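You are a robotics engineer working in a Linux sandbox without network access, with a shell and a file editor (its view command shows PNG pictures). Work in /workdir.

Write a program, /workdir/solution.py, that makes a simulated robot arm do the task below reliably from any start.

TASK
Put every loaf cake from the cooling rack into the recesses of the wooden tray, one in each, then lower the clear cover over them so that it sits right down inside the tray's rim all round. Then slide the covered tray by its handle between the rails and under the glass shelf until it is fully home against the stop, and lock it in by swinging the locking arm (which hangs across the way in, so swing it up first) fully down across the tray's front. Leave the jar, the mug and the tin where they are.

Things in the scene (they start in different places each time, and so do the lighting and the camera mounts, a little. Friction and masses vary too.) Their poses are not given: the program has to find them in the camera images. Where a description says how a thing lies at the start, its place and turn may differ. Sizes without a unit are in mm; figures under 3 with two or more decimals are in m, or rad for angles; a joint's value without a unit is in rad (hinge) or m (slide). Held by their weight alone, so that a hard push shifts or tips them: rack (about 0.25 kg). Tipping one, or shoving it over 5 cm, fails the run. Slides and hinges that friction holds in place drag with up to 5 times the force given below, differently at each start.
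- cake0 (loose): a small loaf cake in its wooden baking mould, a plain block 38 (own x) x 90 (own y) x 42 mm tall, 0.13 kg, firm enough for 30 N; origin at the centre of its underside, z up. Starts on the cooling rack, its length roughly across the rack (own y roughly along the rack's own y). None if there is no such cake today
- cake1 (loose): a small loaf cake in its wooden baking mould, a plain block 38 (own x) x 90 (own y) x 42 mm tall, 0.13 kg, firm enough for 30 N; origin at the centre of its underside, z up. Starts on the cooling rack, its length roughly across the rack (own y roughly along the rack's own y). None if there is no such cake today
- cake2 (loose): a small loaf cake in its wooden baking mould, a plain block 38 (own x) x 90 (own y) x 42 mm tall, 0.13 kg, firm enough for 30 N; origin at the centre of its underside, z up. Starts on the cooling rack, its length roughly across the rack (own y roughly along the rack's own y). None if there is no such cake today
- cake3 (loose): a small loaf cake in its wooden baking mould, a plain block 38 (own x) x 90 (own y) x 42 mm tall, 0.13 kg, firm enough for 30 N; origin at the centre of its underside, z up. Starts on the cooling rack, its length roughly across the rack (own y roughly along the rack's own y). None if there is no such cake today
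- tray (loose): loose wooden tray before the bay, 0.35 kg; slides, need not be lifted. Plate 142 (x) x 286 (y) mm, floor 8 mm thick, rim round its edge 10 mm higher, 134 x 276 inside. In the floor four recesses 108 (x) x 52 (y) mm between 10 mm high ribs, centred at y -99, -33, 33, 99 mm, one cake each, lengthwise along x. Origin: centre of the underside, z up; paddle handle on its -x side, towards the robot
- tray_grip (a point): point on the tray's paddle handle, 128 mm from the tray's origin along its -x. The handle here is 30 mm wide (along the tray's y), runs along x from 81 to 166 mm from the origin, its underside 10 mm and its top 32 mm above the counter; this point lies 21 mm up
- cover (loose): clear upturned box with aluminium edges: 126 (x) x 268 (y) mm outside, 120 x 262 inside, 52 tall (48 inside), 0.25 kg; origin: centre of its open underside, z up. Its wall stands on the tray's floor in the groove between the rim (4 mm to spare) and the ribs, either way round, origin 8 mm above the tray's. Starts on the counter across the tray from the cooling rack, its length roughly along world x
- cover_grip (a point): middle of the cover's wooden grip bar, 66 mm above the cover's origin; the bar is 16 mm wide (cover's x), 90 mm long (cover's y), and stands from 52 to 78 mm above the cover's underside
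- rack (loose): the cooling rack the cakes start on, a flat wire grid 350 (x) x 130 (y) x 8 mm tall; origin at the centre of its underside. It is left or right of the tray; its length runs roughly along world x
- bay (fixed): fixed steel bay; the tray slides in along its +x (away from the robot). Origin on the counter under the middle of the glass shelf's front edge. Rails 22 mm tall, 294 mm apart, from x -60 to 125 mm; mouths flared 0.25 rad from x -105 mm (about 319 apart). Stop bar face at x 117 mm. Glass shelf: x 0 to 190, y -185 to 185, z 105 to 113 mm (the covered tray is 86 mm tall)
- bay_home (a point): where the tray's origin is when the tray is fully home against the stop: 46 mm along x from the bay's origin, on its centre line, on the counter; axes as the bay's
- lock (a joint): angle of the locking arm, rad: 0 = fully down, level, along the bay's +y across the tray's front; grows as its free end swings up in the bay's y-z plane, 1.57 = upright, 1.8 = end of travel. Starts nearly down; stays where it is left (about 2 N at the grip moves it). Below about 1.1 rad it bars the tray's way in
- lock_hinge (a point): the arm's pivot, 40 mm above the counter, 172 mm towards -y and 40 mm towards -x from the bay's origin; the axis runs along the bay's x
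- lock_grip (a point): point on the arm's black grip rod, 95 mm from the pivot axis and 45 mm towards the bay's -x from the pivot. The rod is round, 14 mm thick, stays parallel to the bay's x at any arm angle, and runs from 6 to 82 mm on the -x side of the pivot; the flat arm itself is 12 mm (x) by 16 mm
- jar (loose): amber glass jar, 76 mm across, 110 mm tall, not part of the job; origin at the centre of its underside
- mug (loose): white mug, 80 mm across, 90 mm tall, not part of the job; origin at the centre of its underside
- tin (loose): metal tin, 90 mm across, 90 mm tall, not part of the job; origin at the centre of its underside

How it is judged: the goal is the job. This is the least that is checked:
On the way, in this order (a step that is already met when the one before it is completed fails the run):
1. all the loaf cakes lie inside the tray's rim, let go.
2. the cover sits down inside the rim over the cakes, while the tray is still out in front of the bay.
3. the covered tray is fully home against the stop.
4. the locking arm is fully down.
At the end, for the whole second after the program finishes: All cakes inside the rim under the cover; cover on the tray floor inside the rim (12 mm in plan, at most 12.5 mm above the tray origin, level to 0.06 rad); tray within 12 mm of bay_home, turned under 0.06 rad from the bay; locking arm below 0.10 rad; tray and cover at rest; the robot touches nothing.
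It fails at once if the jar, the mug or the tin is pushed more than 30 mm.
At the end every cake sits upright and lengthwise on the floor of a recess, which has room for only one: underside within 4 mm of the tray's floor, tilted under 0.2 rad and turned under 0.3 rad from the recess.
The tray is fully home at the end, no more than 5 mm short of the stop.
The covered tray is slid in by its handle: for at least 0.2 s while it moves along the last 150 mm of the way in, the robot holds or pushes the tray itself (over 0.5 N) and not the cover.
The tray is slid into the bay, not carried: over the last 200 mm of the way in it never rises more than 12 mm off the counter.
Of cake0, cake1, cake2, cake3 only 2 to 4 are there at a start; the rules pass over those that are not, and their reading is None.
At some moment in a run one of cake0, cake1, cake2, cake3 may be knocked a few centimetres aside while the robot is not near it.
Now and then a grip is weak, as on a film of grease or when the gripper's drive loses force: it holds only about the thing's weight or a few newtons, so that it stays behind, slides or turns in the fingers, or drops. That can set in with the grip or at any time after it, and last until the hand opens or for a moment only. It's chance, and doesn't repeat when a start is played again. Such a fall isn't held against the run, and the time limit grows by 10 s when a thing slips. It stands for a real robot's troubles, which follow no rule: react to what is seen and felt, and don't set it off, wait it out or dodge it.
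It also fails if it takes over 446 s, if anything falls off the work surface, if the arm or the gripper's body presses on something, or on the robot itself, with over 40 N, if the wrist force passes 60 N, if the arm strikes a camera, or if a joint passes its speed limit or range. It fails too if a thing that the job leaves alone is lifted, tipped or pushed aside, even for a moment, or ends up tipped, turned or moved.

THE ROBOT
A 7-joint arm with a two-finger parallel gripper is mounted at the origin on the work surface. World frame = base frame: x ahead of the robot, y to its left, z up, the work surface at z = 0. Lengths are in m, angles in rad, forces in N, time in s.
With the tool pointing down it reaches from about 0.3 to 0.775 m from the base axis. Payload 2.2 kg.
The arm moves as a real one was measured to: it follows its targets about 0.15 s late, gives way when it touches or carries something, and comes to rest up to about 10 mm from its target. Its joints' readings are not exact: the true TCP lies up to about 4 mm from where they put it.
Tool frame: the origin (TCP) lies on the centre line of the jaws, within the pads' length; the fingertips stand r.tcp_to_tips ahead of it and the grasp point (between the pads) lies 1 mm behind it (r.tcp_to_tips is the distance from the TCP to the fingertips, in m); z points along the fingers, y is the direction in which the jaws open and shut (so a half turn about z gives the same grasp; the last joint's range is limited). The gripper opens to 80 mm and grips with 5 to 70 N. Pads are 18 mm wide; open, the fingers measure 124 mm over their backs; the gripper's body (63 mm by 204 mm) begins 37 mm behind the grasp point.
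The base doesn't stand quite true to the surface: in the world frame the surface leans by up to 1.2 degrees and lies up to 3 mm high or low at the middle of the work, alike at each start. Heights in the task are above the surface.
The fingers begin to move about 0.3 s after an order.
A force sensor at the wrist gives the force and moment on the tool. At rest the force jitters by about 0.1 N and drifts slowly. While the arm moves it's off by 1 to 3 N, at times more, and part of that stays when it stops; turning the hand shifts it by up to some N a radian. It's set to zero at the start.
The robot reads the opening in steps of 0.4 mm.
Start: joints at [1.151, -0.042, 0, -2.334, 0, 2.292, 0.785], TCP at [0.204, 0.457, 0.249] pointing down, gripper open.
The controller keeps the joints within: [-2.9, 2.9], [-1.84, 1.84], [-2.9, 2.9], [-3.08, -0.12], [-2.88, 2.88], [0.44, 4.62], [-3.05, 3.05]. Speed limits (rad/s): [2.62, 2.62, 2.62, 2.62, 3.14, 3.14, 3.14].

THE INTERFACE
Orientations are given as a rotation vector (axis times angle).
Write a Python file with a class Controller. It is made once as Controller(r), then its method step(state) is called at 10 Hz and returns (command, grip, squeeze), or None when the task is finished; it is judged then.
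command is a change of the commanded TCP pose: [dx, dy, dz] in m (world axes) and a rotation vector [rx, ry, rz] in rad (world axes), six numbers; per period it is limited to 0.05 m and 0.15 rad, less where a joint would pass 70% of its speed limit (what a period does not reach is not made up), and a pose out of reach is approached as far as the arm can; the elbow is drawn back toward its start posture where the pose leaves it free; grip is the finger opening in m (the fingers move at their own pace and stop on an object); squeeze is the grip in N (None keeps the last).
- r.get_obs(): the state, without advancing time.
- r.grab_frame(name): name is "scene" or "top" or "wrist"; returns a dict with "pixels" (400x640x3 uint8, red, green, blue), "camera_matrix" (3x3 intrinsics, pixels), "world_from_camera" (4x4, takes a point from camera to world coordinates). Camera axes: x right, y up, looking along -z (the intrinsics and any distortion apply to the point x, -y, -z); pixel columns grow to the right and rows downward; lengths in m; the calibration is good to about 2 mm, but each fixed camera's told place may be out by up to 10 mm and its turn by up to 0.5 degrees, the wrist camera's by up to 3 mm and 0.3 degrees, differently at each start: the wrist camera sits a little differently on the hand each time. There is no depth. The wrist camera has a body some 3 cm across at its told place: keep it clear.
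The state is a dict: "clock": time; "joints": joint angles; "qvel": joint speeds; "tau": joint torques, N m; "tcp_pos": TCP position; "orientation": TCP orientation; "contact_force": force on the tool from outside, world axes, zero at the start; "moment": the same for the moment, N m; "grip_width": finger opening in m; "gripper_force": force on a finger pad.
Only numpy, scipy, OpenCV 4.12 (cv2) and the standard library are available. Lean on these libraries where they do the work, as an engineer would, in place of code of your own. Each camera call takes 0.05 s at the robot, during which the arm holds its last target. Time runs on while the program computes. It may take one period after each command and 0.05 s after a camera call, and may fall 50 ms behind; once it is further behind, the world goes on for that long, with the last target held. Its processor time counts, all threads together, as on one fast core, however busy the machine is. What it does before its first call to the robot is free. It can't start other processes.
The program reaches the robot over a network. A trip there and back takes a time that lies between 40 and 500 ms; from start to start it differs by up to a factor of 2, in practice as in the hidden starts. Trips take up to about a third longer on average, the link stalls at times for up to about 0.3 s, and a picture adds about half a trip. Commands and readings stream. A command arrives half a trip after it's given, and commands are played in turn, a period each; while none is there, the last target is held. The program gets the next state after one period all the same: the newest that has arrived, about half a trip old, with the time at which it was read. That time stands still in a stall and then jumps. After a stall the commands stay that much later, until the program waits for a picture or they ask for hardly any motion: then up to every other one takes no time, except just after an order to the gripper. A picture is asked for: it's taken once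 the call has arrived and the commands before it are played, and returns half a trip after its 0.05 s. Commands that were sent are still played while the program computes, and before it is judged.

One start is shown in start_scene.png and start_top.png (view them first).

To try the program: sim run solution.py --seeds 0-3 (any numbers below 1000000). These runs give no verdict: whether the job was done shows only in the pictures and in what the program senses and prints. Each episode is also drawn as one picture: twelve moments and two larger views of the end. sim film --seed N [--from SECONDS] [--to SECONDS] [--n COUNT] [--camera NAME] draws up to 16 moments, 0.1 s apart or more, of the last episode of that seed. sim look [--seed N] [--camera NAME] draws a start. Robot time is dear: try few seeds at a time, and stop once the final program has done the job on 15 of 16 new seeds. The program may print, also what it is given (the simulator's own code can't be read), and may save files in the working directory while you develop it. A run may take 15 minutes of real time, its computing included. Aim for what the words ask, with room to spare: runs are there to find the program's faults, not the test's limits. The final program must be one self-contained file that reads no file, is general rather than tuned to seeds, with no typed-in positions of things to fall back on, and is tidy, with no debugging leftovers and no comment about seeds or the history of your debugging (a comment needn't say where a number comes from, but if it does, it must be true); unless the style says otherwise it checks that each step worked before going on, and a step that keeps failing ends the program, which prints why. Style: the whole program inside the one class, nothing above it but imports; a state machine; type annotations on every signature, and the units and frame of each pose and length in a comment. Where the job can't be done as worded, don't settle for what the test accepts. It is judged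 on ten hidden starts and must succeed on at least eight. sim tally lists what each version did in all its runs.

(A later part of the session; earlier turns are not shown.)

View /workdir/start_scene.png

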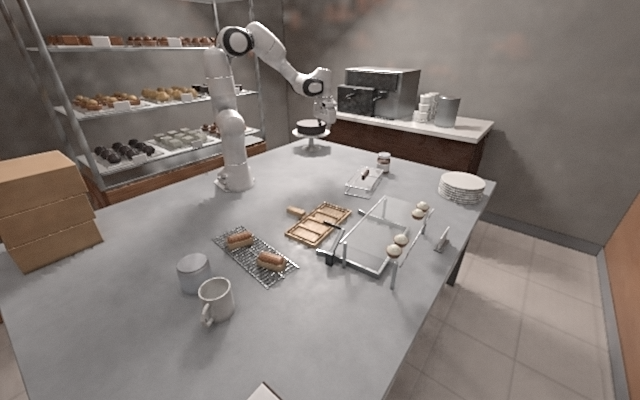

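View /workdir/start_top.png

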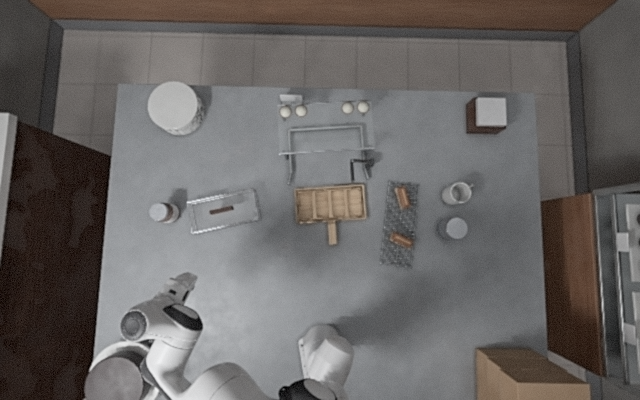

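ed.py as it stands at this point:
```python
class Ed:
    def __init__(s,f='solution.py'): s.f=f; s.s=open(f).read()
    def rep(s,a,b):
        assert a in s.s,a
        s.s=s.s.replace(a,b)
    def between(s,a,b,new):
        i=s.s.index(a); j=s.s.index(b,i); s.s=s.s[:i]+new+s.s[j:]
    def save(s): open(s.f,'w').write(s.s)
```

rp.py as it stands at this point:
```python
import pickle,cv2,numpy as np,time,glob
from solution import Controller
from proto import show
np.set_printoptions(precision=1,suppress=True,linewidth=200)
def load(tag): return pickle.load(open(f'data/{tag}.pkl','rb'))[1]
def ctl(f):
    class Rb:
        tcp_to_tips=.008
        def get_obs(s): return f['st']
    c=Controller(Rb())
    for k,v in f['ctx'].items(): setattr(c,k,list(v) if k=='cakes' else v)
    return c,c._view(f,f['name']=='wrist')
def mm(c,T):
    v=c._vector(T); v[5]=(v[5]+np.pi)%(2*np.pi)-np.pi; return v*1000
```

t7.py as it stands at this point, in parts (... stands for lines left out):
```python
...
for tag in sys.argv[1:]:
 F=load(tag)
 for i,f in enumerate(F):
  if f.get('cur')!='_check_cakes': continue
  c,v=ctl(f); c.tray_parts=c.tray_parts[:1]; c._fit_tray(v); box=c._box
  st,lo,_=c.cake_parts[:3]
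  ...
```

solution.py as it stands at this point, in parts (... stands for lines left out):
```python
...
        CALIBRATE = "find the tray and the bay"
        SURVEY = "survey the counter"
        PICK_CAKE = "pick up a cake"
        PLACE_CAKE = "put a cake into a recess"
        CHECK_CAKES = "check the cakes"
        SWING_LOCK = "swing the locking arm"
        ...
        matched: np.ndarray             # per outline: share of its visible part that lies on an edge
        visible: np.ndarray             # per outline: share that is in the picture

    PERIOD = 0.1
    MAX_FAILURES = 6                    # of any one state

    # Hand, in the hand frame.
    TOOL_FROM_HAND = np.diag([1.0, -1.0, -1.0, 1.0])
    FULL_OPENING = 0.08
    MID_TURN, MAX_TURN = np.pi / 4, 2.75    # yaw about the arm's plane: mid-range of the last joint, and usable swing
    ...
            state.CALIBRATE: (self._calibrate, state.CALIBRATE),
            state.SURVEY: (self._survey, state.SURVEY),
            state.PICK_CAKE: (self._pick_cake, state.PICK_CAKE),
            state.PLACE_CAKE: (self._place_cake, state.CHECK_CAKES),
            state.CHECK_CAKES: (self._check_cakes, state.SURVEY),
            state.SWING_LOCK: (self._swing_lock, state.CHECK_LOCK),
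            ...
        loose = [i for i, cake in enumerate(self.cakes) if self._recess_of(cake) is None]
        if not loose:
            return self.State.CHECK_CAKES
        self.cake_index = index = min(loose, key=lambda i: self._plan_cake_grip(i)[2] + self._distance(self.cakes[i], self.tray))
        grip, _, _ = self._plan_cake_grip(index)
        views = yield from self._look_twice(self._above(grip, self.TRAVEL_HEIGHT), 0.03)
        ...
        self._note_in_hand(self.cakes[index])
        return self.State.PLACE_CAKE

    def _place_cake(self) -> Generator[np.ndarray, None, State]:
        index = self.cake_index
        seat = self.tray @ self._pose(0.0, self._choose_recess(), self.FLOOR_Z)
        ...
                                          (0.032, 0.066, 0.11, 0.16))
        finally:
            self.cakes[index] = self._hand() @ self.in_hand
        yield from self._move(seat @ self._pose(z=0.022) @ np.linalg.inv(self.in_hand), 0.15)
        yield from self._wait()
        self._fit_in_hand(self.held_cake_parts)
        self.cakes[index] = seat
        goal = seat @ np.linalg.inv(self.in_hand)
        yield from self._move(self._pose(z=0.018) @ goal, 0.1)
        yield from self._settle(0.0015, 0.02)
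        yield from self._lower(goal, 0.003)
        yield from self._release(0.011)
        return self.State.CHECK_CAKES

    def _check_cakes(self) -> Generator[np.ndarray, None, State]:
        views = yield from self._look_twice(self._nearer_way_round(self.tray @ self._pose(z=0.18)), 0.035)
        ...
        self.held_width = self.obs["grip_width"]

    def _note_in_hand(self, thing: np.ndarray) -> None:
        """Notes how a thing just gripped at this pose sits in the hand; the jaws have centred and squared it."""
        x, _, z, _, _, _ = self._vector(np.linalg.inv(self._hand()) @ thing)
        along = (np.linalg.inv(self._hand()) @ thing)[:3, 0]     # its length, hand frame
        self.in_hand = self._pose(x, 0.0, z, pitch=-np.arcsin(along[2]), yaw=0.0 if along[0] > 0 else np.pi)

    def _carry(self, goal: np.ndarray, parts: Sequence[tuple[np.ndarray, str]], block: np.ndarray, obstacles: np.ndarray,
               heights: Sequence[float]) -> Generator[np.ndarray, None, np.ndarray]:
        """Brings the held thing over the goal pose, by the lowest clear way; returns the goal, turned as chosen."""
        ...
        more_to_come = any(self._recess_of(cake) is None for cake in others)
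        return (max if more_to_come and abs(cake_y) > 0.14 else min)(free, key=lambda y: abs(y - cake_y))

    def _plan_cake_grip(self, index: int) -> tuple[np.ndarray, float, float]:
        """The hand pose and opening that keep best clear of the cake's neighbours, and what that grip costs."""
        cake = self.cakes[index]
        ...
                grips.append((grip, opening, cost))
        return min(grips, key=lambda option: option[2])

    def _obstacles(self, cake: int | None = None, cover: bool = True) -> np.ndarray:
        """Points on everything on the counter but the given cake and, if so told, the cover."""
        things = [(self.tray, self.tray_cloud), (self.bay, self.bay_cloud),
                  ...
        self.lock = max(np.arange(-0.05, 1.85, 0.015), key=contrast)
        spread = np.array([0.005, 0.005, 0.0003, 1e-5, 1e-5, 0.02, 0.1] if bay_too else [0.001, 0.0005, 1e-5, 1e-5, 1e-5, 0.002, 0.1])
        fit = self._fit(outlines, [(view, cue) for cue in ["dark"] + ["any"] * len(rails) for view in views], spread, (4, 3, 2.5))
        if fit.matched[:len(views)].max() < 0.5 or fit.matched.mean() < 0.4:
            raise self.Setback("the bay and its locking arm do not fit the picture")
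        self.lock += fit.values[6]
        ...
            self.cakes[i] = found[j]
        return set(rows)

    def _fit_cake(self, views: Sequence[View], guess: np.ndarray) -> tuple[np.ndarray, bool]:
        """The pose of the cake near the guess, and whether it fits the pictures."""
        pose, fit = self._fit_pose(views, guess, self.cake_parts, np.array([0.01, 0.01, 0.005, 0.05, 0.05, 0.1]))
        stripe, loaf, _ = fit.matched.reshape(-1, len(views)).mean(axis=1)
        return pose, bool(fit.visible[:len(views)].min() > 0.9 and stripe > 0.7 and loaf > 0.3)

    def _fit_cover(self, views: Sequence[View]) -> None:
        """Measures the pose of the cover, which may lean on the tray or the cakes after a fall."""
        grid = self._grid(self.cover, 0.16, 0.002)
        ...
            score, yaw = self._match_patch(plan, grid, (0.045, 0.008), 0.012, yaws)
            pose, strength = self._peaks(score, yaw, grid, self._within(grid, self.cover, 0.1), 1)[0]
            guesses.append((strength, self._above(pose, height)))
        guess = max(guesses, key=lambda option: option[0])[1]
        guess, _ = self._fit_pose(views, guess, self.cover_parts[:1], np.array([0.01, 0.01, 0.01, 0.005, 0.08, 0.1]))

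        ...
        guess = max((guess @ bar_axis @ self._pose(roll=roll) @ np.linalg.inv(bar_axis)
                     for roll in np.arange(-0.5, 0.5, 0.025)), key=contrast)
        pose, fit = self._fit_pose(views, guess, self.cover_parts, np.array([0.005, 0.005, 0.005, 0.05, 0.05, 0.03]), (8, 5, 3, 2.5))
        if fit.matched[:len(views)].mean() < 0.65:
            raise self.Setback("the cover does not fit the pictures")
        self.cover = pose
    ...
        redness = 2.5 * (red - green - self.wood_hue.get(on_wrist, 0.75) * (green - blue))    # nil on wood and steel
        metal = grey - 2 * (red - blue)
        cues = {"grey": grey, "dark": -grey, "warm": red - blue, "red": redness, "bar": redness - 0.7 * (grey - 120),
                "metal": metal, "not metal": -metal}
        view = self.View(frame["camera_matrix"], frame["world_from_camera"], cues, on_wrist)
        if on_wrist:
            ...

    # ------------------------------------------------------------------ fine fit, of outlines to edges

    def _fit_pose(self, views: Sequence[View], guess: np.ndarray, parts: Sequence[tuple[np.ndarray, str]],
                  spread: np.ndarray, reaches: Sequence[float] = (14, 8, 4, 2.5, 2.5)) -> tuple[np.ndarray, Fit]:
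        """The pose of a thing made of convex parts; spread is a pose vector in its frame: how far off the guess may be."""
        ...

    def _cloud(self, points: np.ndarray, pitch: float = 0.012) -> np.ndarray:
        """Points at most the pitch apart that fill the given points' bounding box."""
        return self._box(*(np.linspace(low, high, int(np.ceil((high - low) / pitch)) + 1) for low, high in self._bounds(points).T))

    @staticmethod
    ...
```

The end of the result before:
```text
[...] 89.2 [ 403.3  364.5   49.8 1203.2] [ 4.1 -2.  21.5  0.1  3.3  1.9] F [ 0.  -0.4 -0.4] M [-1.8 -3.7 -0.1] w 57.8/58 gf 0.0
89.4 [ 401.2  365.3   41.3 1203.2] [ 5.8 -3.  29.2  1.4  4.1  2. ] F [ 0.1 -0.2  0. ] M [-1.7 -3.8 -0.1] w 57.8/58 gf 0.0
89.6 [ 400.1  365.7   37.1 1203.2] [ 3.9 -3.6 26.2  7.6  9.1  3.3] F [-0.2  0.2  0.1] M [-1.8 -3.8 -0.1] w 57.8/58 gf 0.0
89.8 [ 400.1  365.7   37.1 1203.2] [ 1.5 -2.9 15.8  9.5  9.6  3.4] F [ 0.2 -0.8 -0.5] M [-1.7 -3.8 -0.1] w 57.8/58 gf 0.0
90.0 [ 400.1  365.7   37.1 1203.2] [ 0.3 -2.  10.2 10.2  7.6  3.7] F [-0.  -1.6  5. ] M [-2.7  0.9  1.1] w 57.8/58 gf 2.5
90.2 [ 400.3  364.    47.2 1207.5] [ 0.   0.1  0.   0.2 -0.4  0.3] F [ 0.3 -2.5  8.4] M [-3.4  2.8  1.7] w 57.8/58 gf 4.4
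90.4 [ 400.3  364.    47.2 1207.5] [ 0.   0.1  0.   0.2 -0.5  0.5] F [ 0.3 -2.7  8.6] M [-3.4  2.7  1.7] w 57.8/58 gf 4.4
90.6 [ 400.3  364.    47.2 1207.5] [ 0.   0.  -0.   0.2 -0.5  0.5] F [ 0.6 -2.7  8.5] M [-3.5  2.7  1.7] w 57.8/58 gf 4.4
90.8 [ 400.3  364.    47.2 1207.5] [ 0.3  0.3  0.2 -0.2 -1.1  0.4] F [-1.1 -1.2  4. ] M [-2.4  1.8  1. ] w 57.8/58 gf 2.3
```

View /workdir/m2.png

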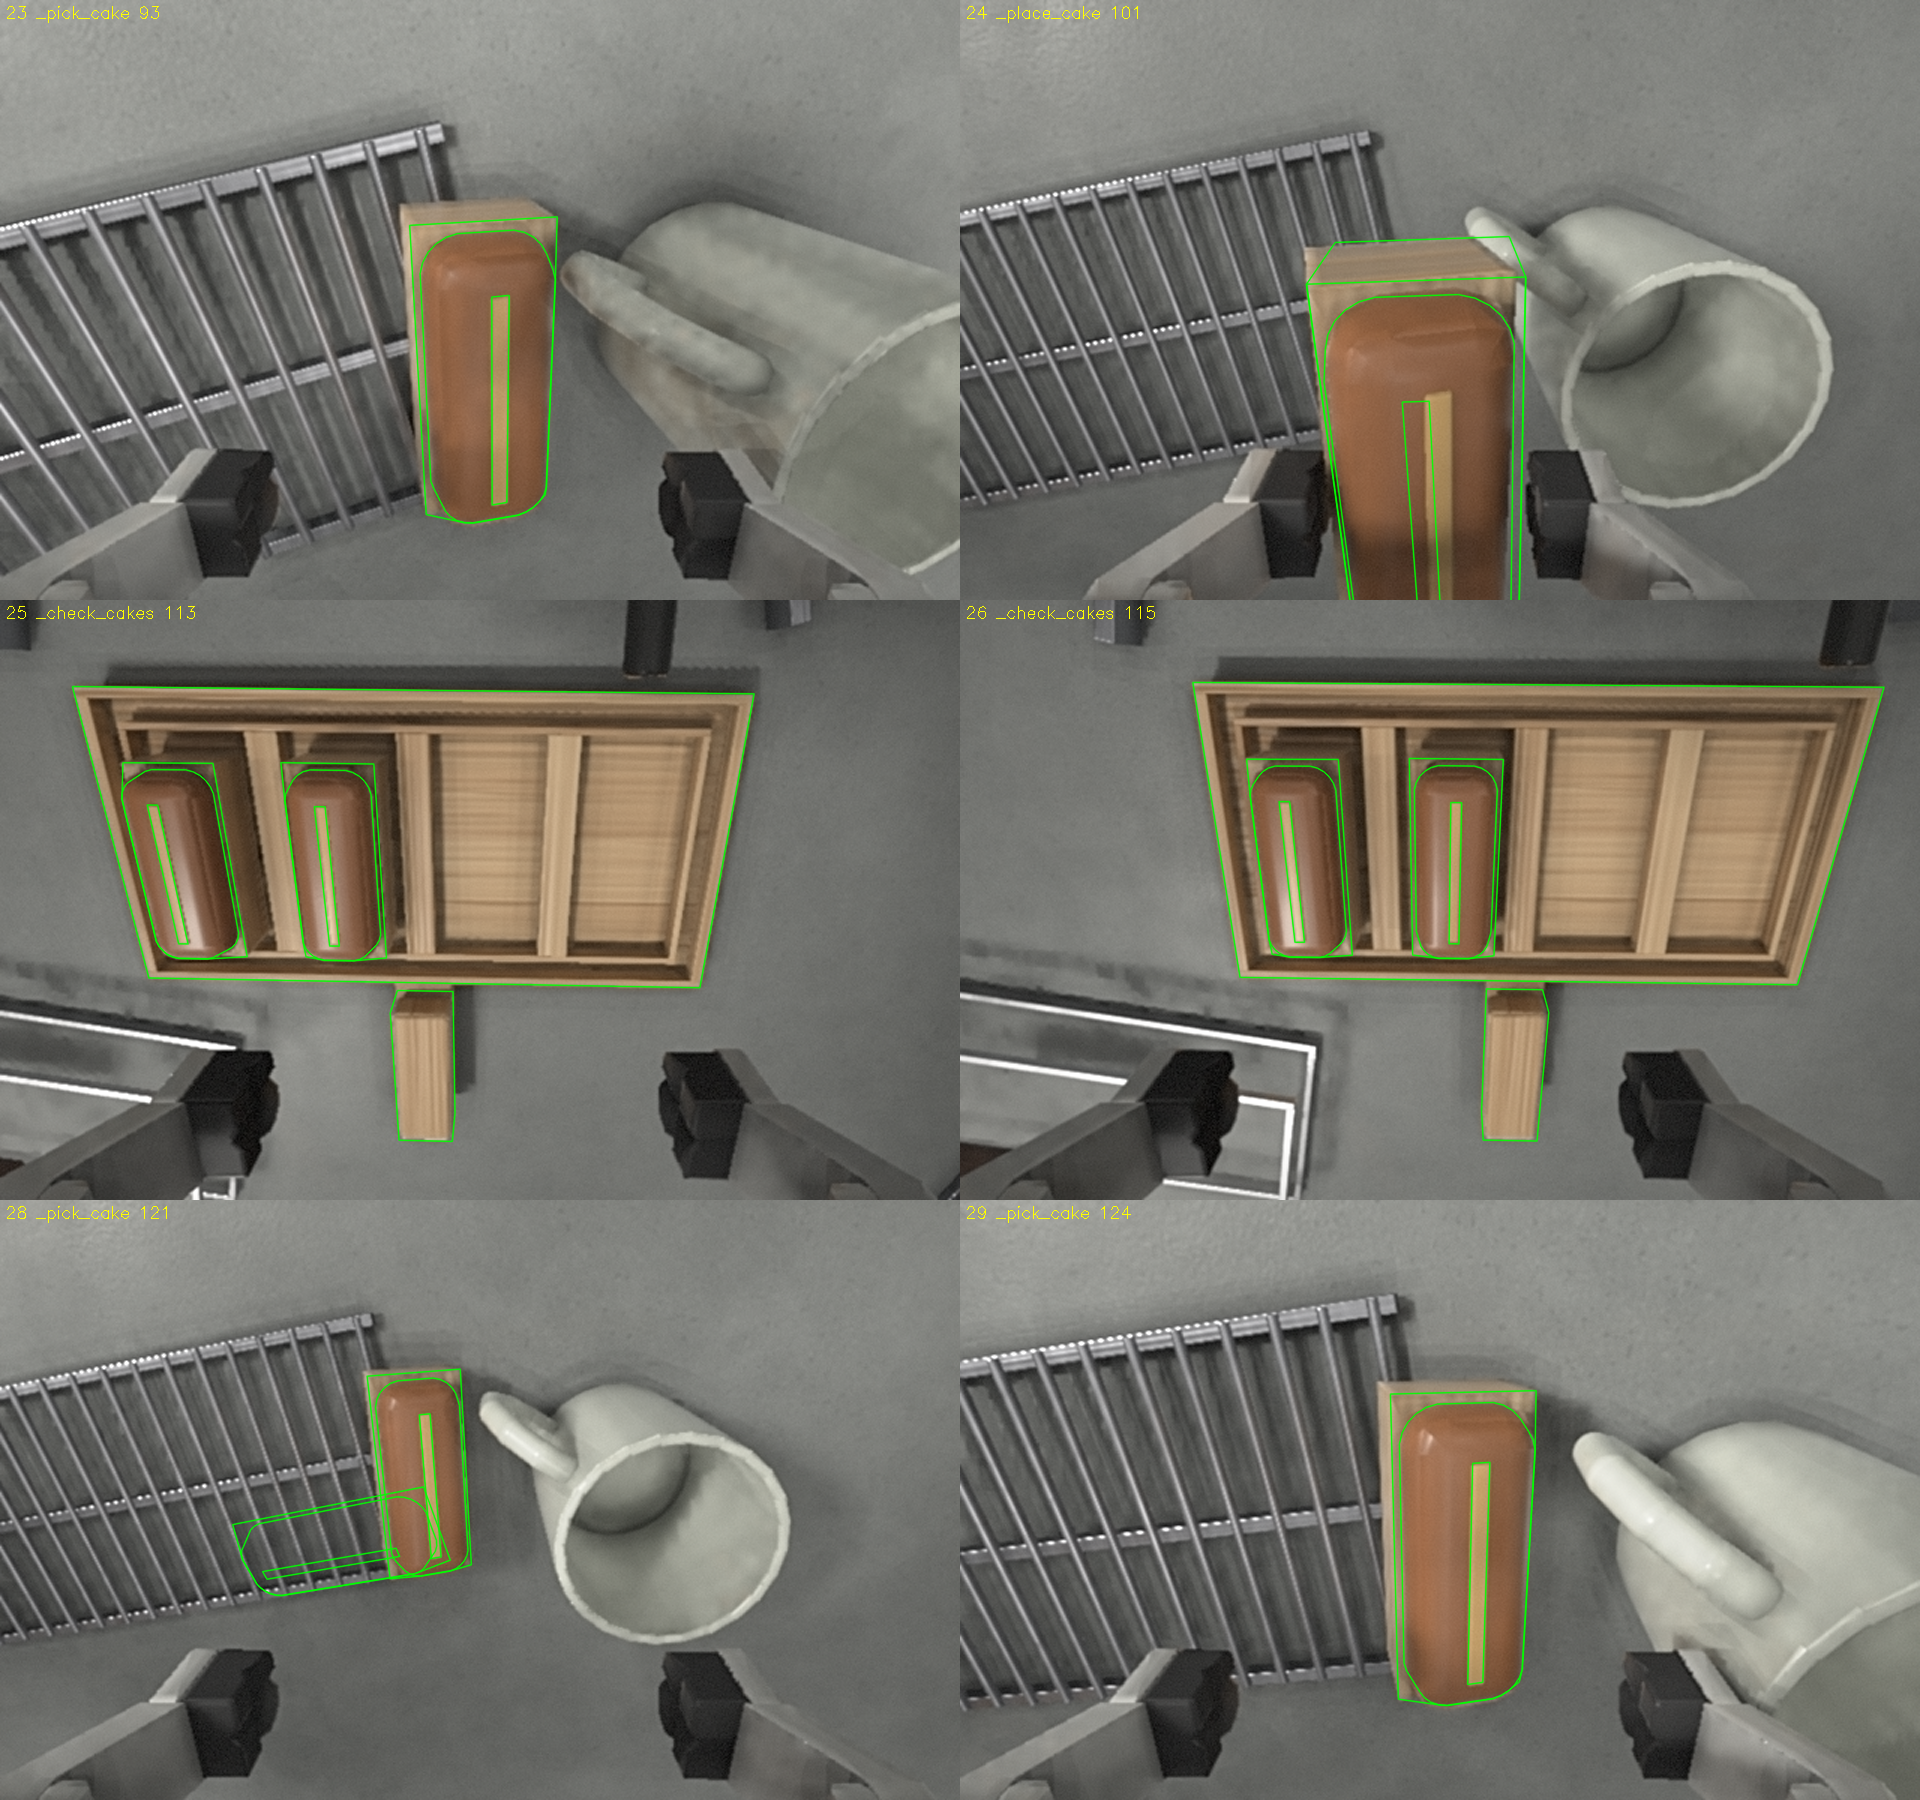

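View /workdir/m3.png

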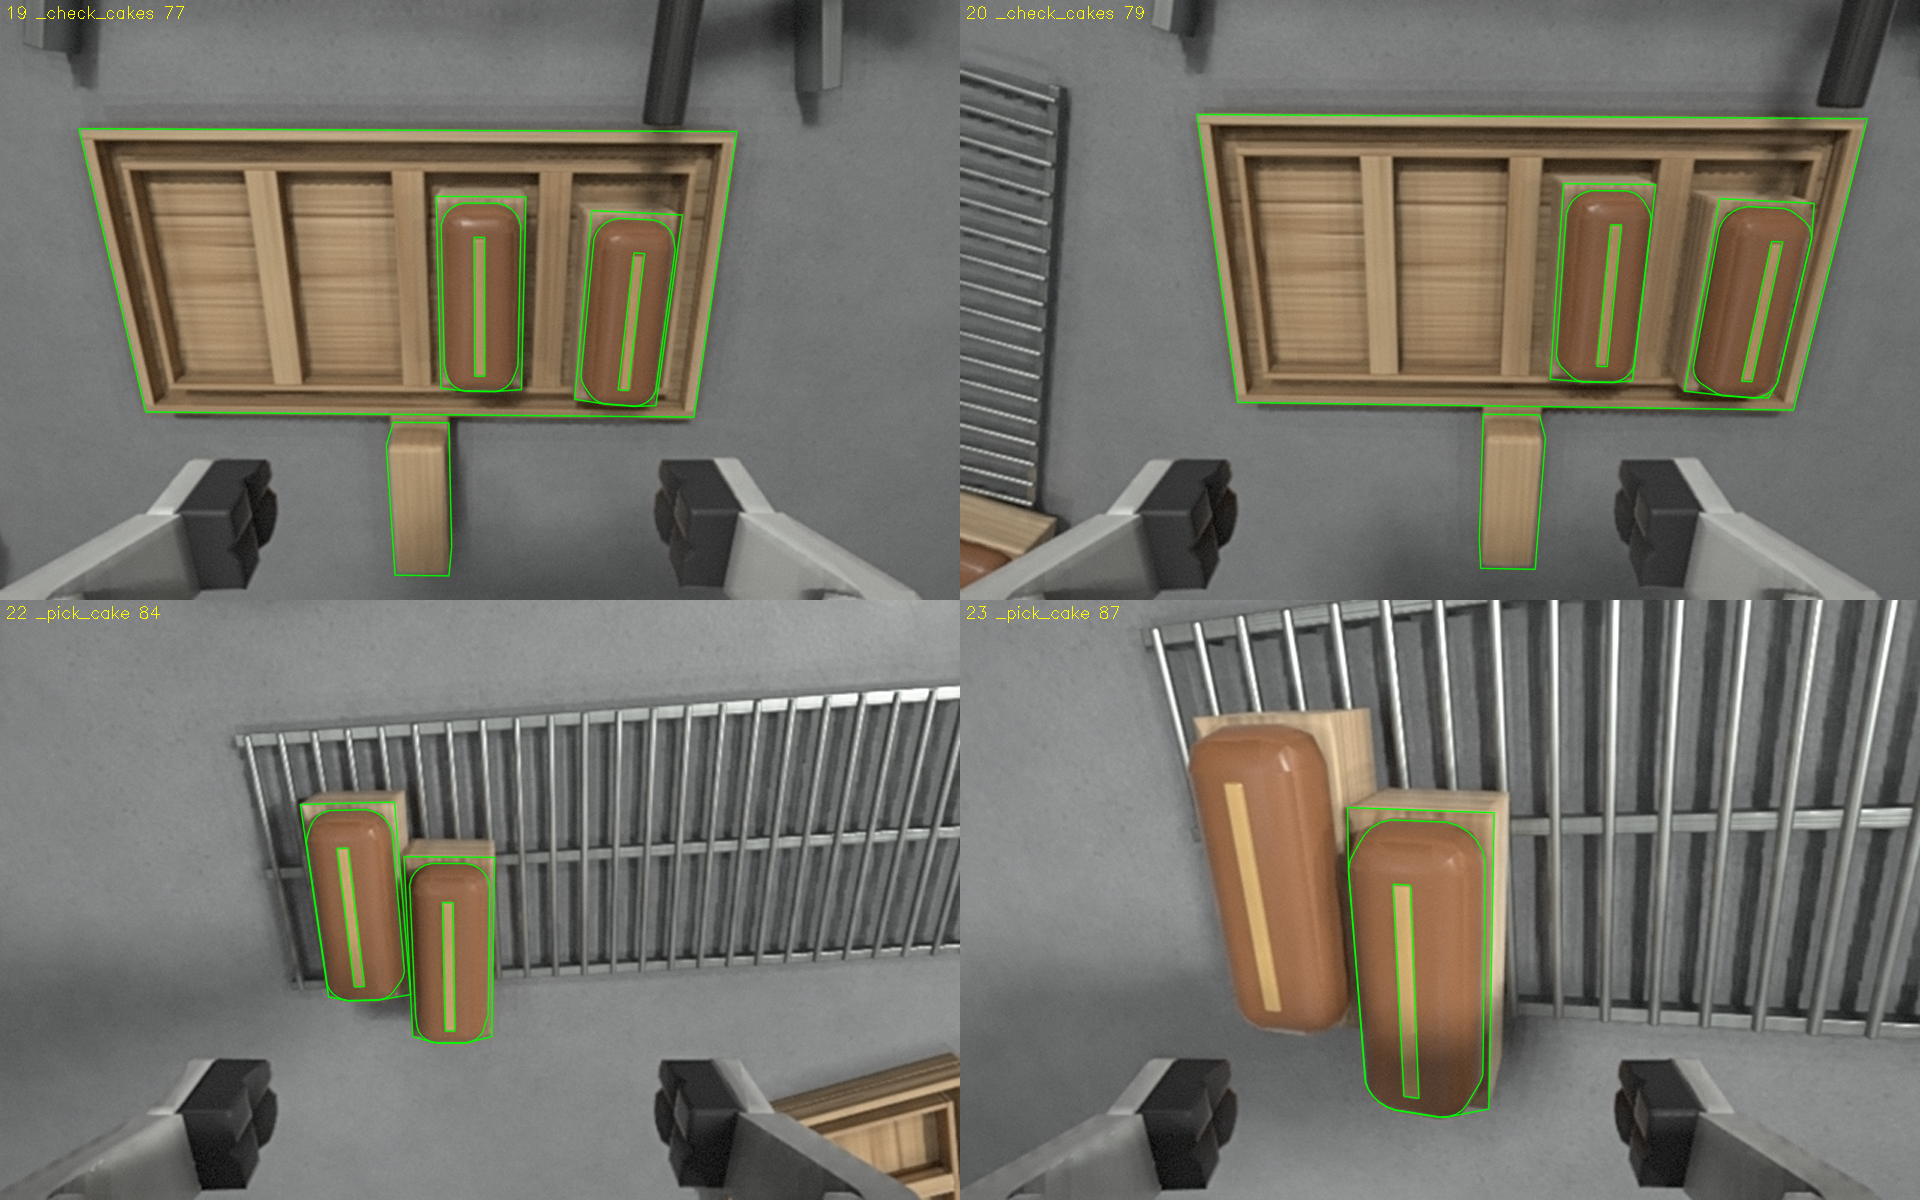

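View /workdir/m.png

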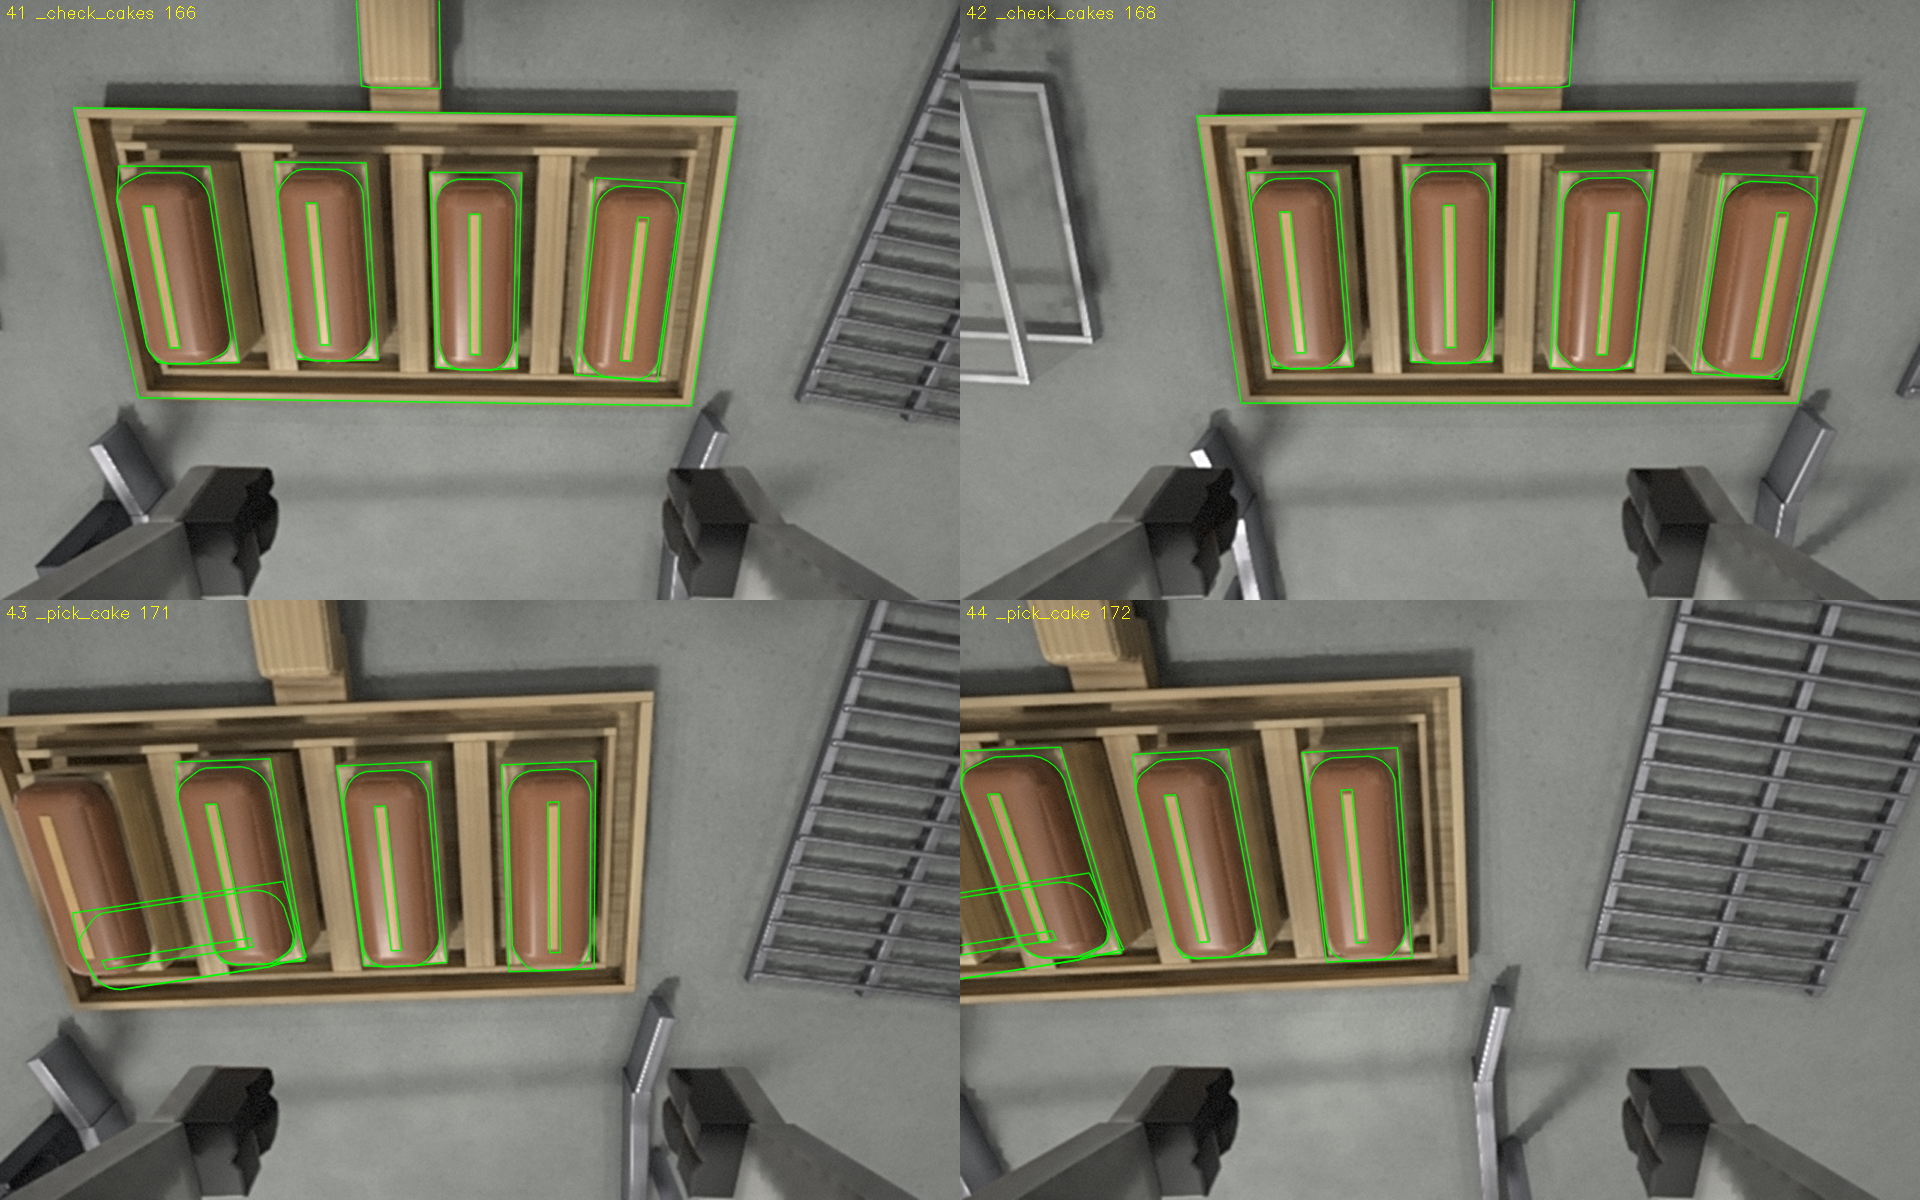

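```bash
cd /workdir; python3 - <<'E'
from ed import *
e=Ed()
e.rep('''        PLACE_CAKE = "put''','''        NUDGE_CAKE = "push a cake into the open"
        PLACE_CAKE = "put''')
e.rep('''            state.PLACE_CAKE: (''','''            state.NUDGE_CAKE: (self._nudge_cake, state.PICK_CAKE),
            state.PLACE_CAKE: (''')
e.rep('''    PERIOD = 0.1
''','''    class Grip(NamedTuple):
        pose: np.ndarray                # of the hand
        opening: float
        cramped: bool                   # the hand would touch something else
        cost: float

    PERIOD = 0.1
''')
e.between("        self.cake_index = index = min(loose","    def _place_cake",'''        grips = {i: self._plan_grip(i, self.cakes[i]) for i in loose}
        self.cake_index = index = min(loose, key=lambda i: grips[i].cost + self._distance(self.cakes[i], self.tray))
        views = yield from self._look_twice(self._above(grips[index].pose, self.TRAVEL_HEIGHT), 0.03)
        if index not in self._find_cakes(views, self.cakes[index]):
            return self._retry("it is not where it was last seen", self.State.SURVEY)
        if self._recess_of(self.cakes[index]) is not None:
            return self.State.CHECK_CAKES
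        grip = self._plan_grip(index, self.cakes[index])
        if grip.cramped:
            return self._retry("there is no room for the hand", self.State.NUDGE_CAKE)

        yield from self._travel(self._above(grip.pose, self.TRAVEL_HEIGHT))
        yield from self._move(grip.pose @ self._pose(z=0.045))
        yield from self._wait(0.3)
        cake, fit = self._fit_pose([self._picture()], self.cakes[index], self.cake_parts, self.SMALL_SPREAD, (5, 3, 2.5))
        if fit.matched[:2].mean() < 0.5 or self._distance(cake, self.cakes[index]) > 0.005:
            raise self.Setback("it has moved")
        yield from self._take(grip.pose, grip.opening, self.CAKE_SIZE[1] + 0.002, self.CAKE_SQUEEZE, 0.035)
        self._note_in_hand(self.cakes[index])
        return self.State.PLACE_CAKE

    def _nudge_cake(self) -> Generator[np.ndarray, None, State]:
        """Pushes a cake, with shut fingers, to where it can be gripped."""
        start, end, moved = self._plan_nudge(self.cake_index)
        self.opening = 0.0
        yield from self._travel(self._above(start, self.TRAVEL_HEIGHT))
        yield from self._move(start @ self._pose(z=0.045), 0.2)
        yield from self._settle(0.002, 0.03)
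        if (yield from self._move(start, 0.04, limit=7.0)):
            raise self.Setback("the hand meets something on its way down")
        self.cakes[self.cake_index] = moved
        yield from self._move(end, 0.04, limit=7.0)
        yield from self._move(self._pose(*0.15 * (start - end)[:2, 3], 0.05) @ self._pose(*self.aim), 0.1)
        return self.State.PICK_CAKE

''')
e.rep('''        yield from self._move(seat @ self._pose(z=0.022) @ np.linalg.inv(self.in_hand), 0.15)
        yield from self._wait()
        self._fit_in_hand(self.held_cake_parts)
        self.cakes[index] = seat
        goal = seat @ np.linalg.inv(self.in_hand)
''','''        self.cakes[index] = seat
        slant = self._vector(self.in_hand)[3] / 2   # a cake gripped aslant shares that with the hand, and rights itself
        seat = seat @ self._pose(z=abs(slant) * self.CAKE_SIZE[1] / 2, roll=slant)
        yield from self._move(self._pose(z=0.022) @ seat @ np.linalg.inv(self.in_hand), 0.15)
        yield from self._wait(0.3)
        self._fit_in_hand(self.held_cake_parts)
        goal = seat @ np.linalg.inv(self.in_hand)
''')
e.between('''        """Notes how a thing just gripped''',"    def _carry(self",'''        """Notes how a thing just gripped at this pose sits in the hand; the jaws have centred it and lined it up."""
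        _, _, _, roll, pitch, yaw = self._vector(np.linalg.inv(self._hand()) @ thing)
        gripped = np.linalg.inv(thing) @ self._hand()[:, 3]     # the TCP, in the thing's frame
        turn = self._pose(roll=roll, pitch=pitch, yaw=np.pi * np.round(yaw / np.pi))
        self.in_hand = turn @ self._pose(-gripped[0], 0.0, -gripped[2])

''')
e.between("    def _plan_cake_grip","    def _obstacles",'''    def _plan_grip(self, index: int, cake: np.ndarray) -> Grip:
        """The grip on the cake, were it at this pose, that keeps best clear of its neighbours."""
        obstacles = self._obstacles(cake=index)
        obstacles = obstacles[np.linalg.norm(obstacles - cake[:3, 3], axis=1) < 0.2]
        lean = self._vector(cake)[3]
        slants = [0.0] + [roll - lean for roll in (0.0, -0.13, 0.13, -0.26, 0.26) if 0.06 < abs(roll - lean) < 0.3]
        grips = []
        for yaw, shift, slant, gap in itertools.product((0.0, np.pi), (0.0, -0.012, 0.012, -0.024, -0.036), slants, (0.02, 0.01)):
            # The shift is along the hand's x, and mostly that way which leaves the cake in the camera's sight.
            pose = cake @ self._pose(z=self.CAKE_GRIP_Z, roll=slant) @ self._pose(yaw=yaw) @ self._pose(shift)
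            if self._can_turn_to(pose):
                opening = self.CAKE_SIZE[1] + gap + 0.02 * abs(slant)
                room = self._clearance(pose, self._hand_blocks(opening), obstacles)
                cost = (300 * max(0.007 - room, 0.0) + 15 * abs(shift) + 3 * abs(slant) + 20 * (0.02 - gap)
                        + 0.03 * abs(self._vector(pose)[5] - self.aim[5]))
                grips.append(self.Grip(pose, opening, room < 0.002, cost))
        return min(grips, key=lambda grip: (grip.cramped, grip.cost))

    def _plan_nudge(self, index: int) -> tuple[np.ndarray, np.ndarray, np.ndarray]:
        """The hand's poses at the start and the end of the push that best frees the cake, and the cake's pose after it."""
        cake = self._above(self.cakes[index], max(self.cakes[index][2, 3], self.RACK_TOP))
        obstacles = self._obstacles(cake=index)
        block = self._bounds(self.cake_block)[None]
        least_room = min(self._clearance(cake, block, obstacles), 0.003) - 0.003
        pushes = []
        for quarter, length in itertools.product(range(4), (0.025, 0.04, 0.06)):
            way = self._pose(yaw=quarter * np.pi / 2)   # cake frame, x along the push
            moved = cake @ self._pose(*length * way[:2, 0])
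            if self._clearance(moved, block, obstacles) < least_room:
                continue
            cost = self._plan_grip(index, moved).cost + 10 * length
            for turn in range(4):
                touch = -self.CAKE_SIZE[quarter % 2] / 2 - (0.010, 0.015)[turn % 2]     # less half the shut fingers
                start, end = (cake @ way @ self._pose(touch + x, 0.0, 0.024, yaw=turn * np.pi / 2) for x in (-0.008, length))
                room = min(self._clearance(pose, self._hand_blocks(0.0), obstacles) for pose in (start, end))
                if room > 0.002 and self._can_turn_to(start) and self._can_turn_to(end):
                    effort = 100 * max(0.01 - room, 0.0) + 0.03 * abs(self._vector(start)[5] - self.aim[5])
                    pushes.append((cost + effort, start, end, moved))
        if not pushes:
            raise self.Setback("it is hemmed in on all sides")
        return min(pushes, key=lambda push: push[0])[1:]

''')
e.rep("np.linspace(low, high, int(np.ceil((high - low) / pitch)) + 1)","np.linspace(low, high, int(np.ceil((high - low) / pitch)) + 1)")
e.between("    def _fit_cake(","    def _fit_cover",'''    def _fit_cake(self, views: Sequence[View], guess: np.ndarray) -> tuple[np.ndarray, bool]:
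        """The pose of the cake near the guess, and whether it fits the pictures."""
        pose, fit = self._fit_by_spine(views, guess, self.cake_parts)
        stripe, loaf, _ = fit.matched.reshape(-1, len(views)).mean(axis=1)
        return pose, bool(fit.visible[:len(views)].min() > 0.9 and stripe > 0.7 and loaf > 0.4)

''')
e.between("        guess = max(guesses, key","        if fit.matched[:len(views)].mean() < 0.65",'''        pose, fit = self._fit_by_spine(views, max(guesses, key=lambda option: option[0])[1], self.cover_parts)
''')
e.rep('''    def _fit_pose(self''','''    def _fit_by_spine(self, views: Sequence[View], guess: np.ndarray,
                      parts: Sequence[tuple[np.ndarray, str]]) -> tuple[np.ndarray, Fit]:
        """Fits a thing's first part, a narrow one along its top; then finds the roll about it, and fits the whole."""
        guess, _ = self._fit_pose(views, guess, parts[:1], np.array([0.01, 0.01, 0.01, 0.005, 0.1, 0.1]))
        spine = self._pose(*parts[0][0].mean(axis=0))   # the thing's frame

        def contrast(pose: np.ndarray) -> float:
            return sum(self._outline_contrast(view, self._apply(pose, points), cue) for points, cue in parts[1:] for view in views)

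        guess = max((guess @ spine @ self._pose(roll=roll) @ np.linalg.inv(spine) for roll in np.linspace(-0.6, 0.6, 41)), key=contrast)
        return self._fit_pose(views, guess, parts, self.SMALL_SPREAD, (5, 3, 2.5))

    def _fit_pose(self''')
e.rep('''
    # Hand, in the hand frame.''','''    SMALL_SPREAD = np.array([0.003, 0.003, 0.003, 0.04, 0.04, 0.03])    # pose vector: the error of a good guess

    # Hand, in the hand frame.''')
e.rep("< 0.5 or fit.matched.mean() < 0.4:","< 0.5 or (bay_too and fit.matched.mean() < 0.4):")
e.rep('''"metal": metal,''','''"yellow": 2 * green - 1.4 * blue, "metal": metal,''')
e.rep("MAX_FAILURES = 6 ","MAX_FAILURES = 7 ")
e.save()
E
cat > t7.py <<'E'
from rp import *
import sys
R={}
for tag in sys.argv[1:]:
 F=load(tag)
 for i,f in enumerate(F[:-1]):
  if f.get('cur')!='_check_cakes' or F[i+1].get('cur')!='_check_cakes': continue
  c,v=ctl(f); _,w=ctl(F[i+1]); c._fit_tray([v,w])
  st,lo,mo=c.cake_parts
  for n,parts in dict(grey=[(st[0],'grey'),lo,mo],yellow=[(st[0],'yellow'),lo,mo],y2=[(st[0],'yellow'),lo,lo]).items():
    c.cake_parts=parts; c.cakes=list(f['ctx']['cakes']); q=[]
    o=Controller._fit_by_spine
    def spy(*a): r=o(c,*a); q.append(r[1].matched); return r
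    c._fit_by_spine=spy
    t=time.time()
    for j in c._find_cakes([v,w],c.tray):
        m=mm(c,np.linalg.inv(c.tray)@c.cakes[j])
        if abs(m[1])<120: R.setdefault(n,[]).append(m)
    R.setdefault('q'+n,[]).extend([x[:2].mean() for x in q]); R.setdefault('qt',[]).append(time.time()-t)
for n,r in R.items():
    r=np.array(r)
    if n[0]=='q': print(n,np.sort(r)[:16]*100,r.mean()); continue
    print(n,len(r),'z',r[:,2].mean().round(2),r[:,2].std().round(2),r[:,2].min().round(1),r[:,2].max().round(1),'roll',abs(r[:,3]).max().round(),r[:,3].std().round(),'pitch',abs(r[:,4]).max().round(),r[:,4].std().round())
E
python3 t7.py 656718 658341 563096 485152
```

```text
grey 40 z 8.54 0.53 7.5 9.5 roll 38.0 13.0 pitch 58.0 19.0
qgrey [ 19.9  20.6  76.5  80.3  84.6  84.9  85.8  90.9  94.9  94.9 100.  100.  100.  100.  100.  100. ] 0.9365098994062402
qt [22.5 22.8 23.3 23.6 23.6 23.6 24.8 24.8 25.  34.  34.4 34.6 34.7 34.7 34.8 35. ] 0.43259143829345703
yellow 40 z 8.52 0.53 7.5 9.5 roll 39.0 14.0 pitch 59.0 19.0
qyellow [ 24.8  25.2  77.3  81.8  84.2  86.2  88.8  93.9  94.7  94.9  97.1 100.  100.  100.  100.  100. ] 0.9401937042234526
y2 40 z 8.62 0.47 7.7 9.9 roll 35.0 15.0 pitch 60.0 25.0
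qy2 [  8.8  22.   78.4  83.3  85.2  86.1  88.1  94.6  94.6  94.7  94.9  94.9  98.5 100.  100.  100. ] 0.934284056677094
```

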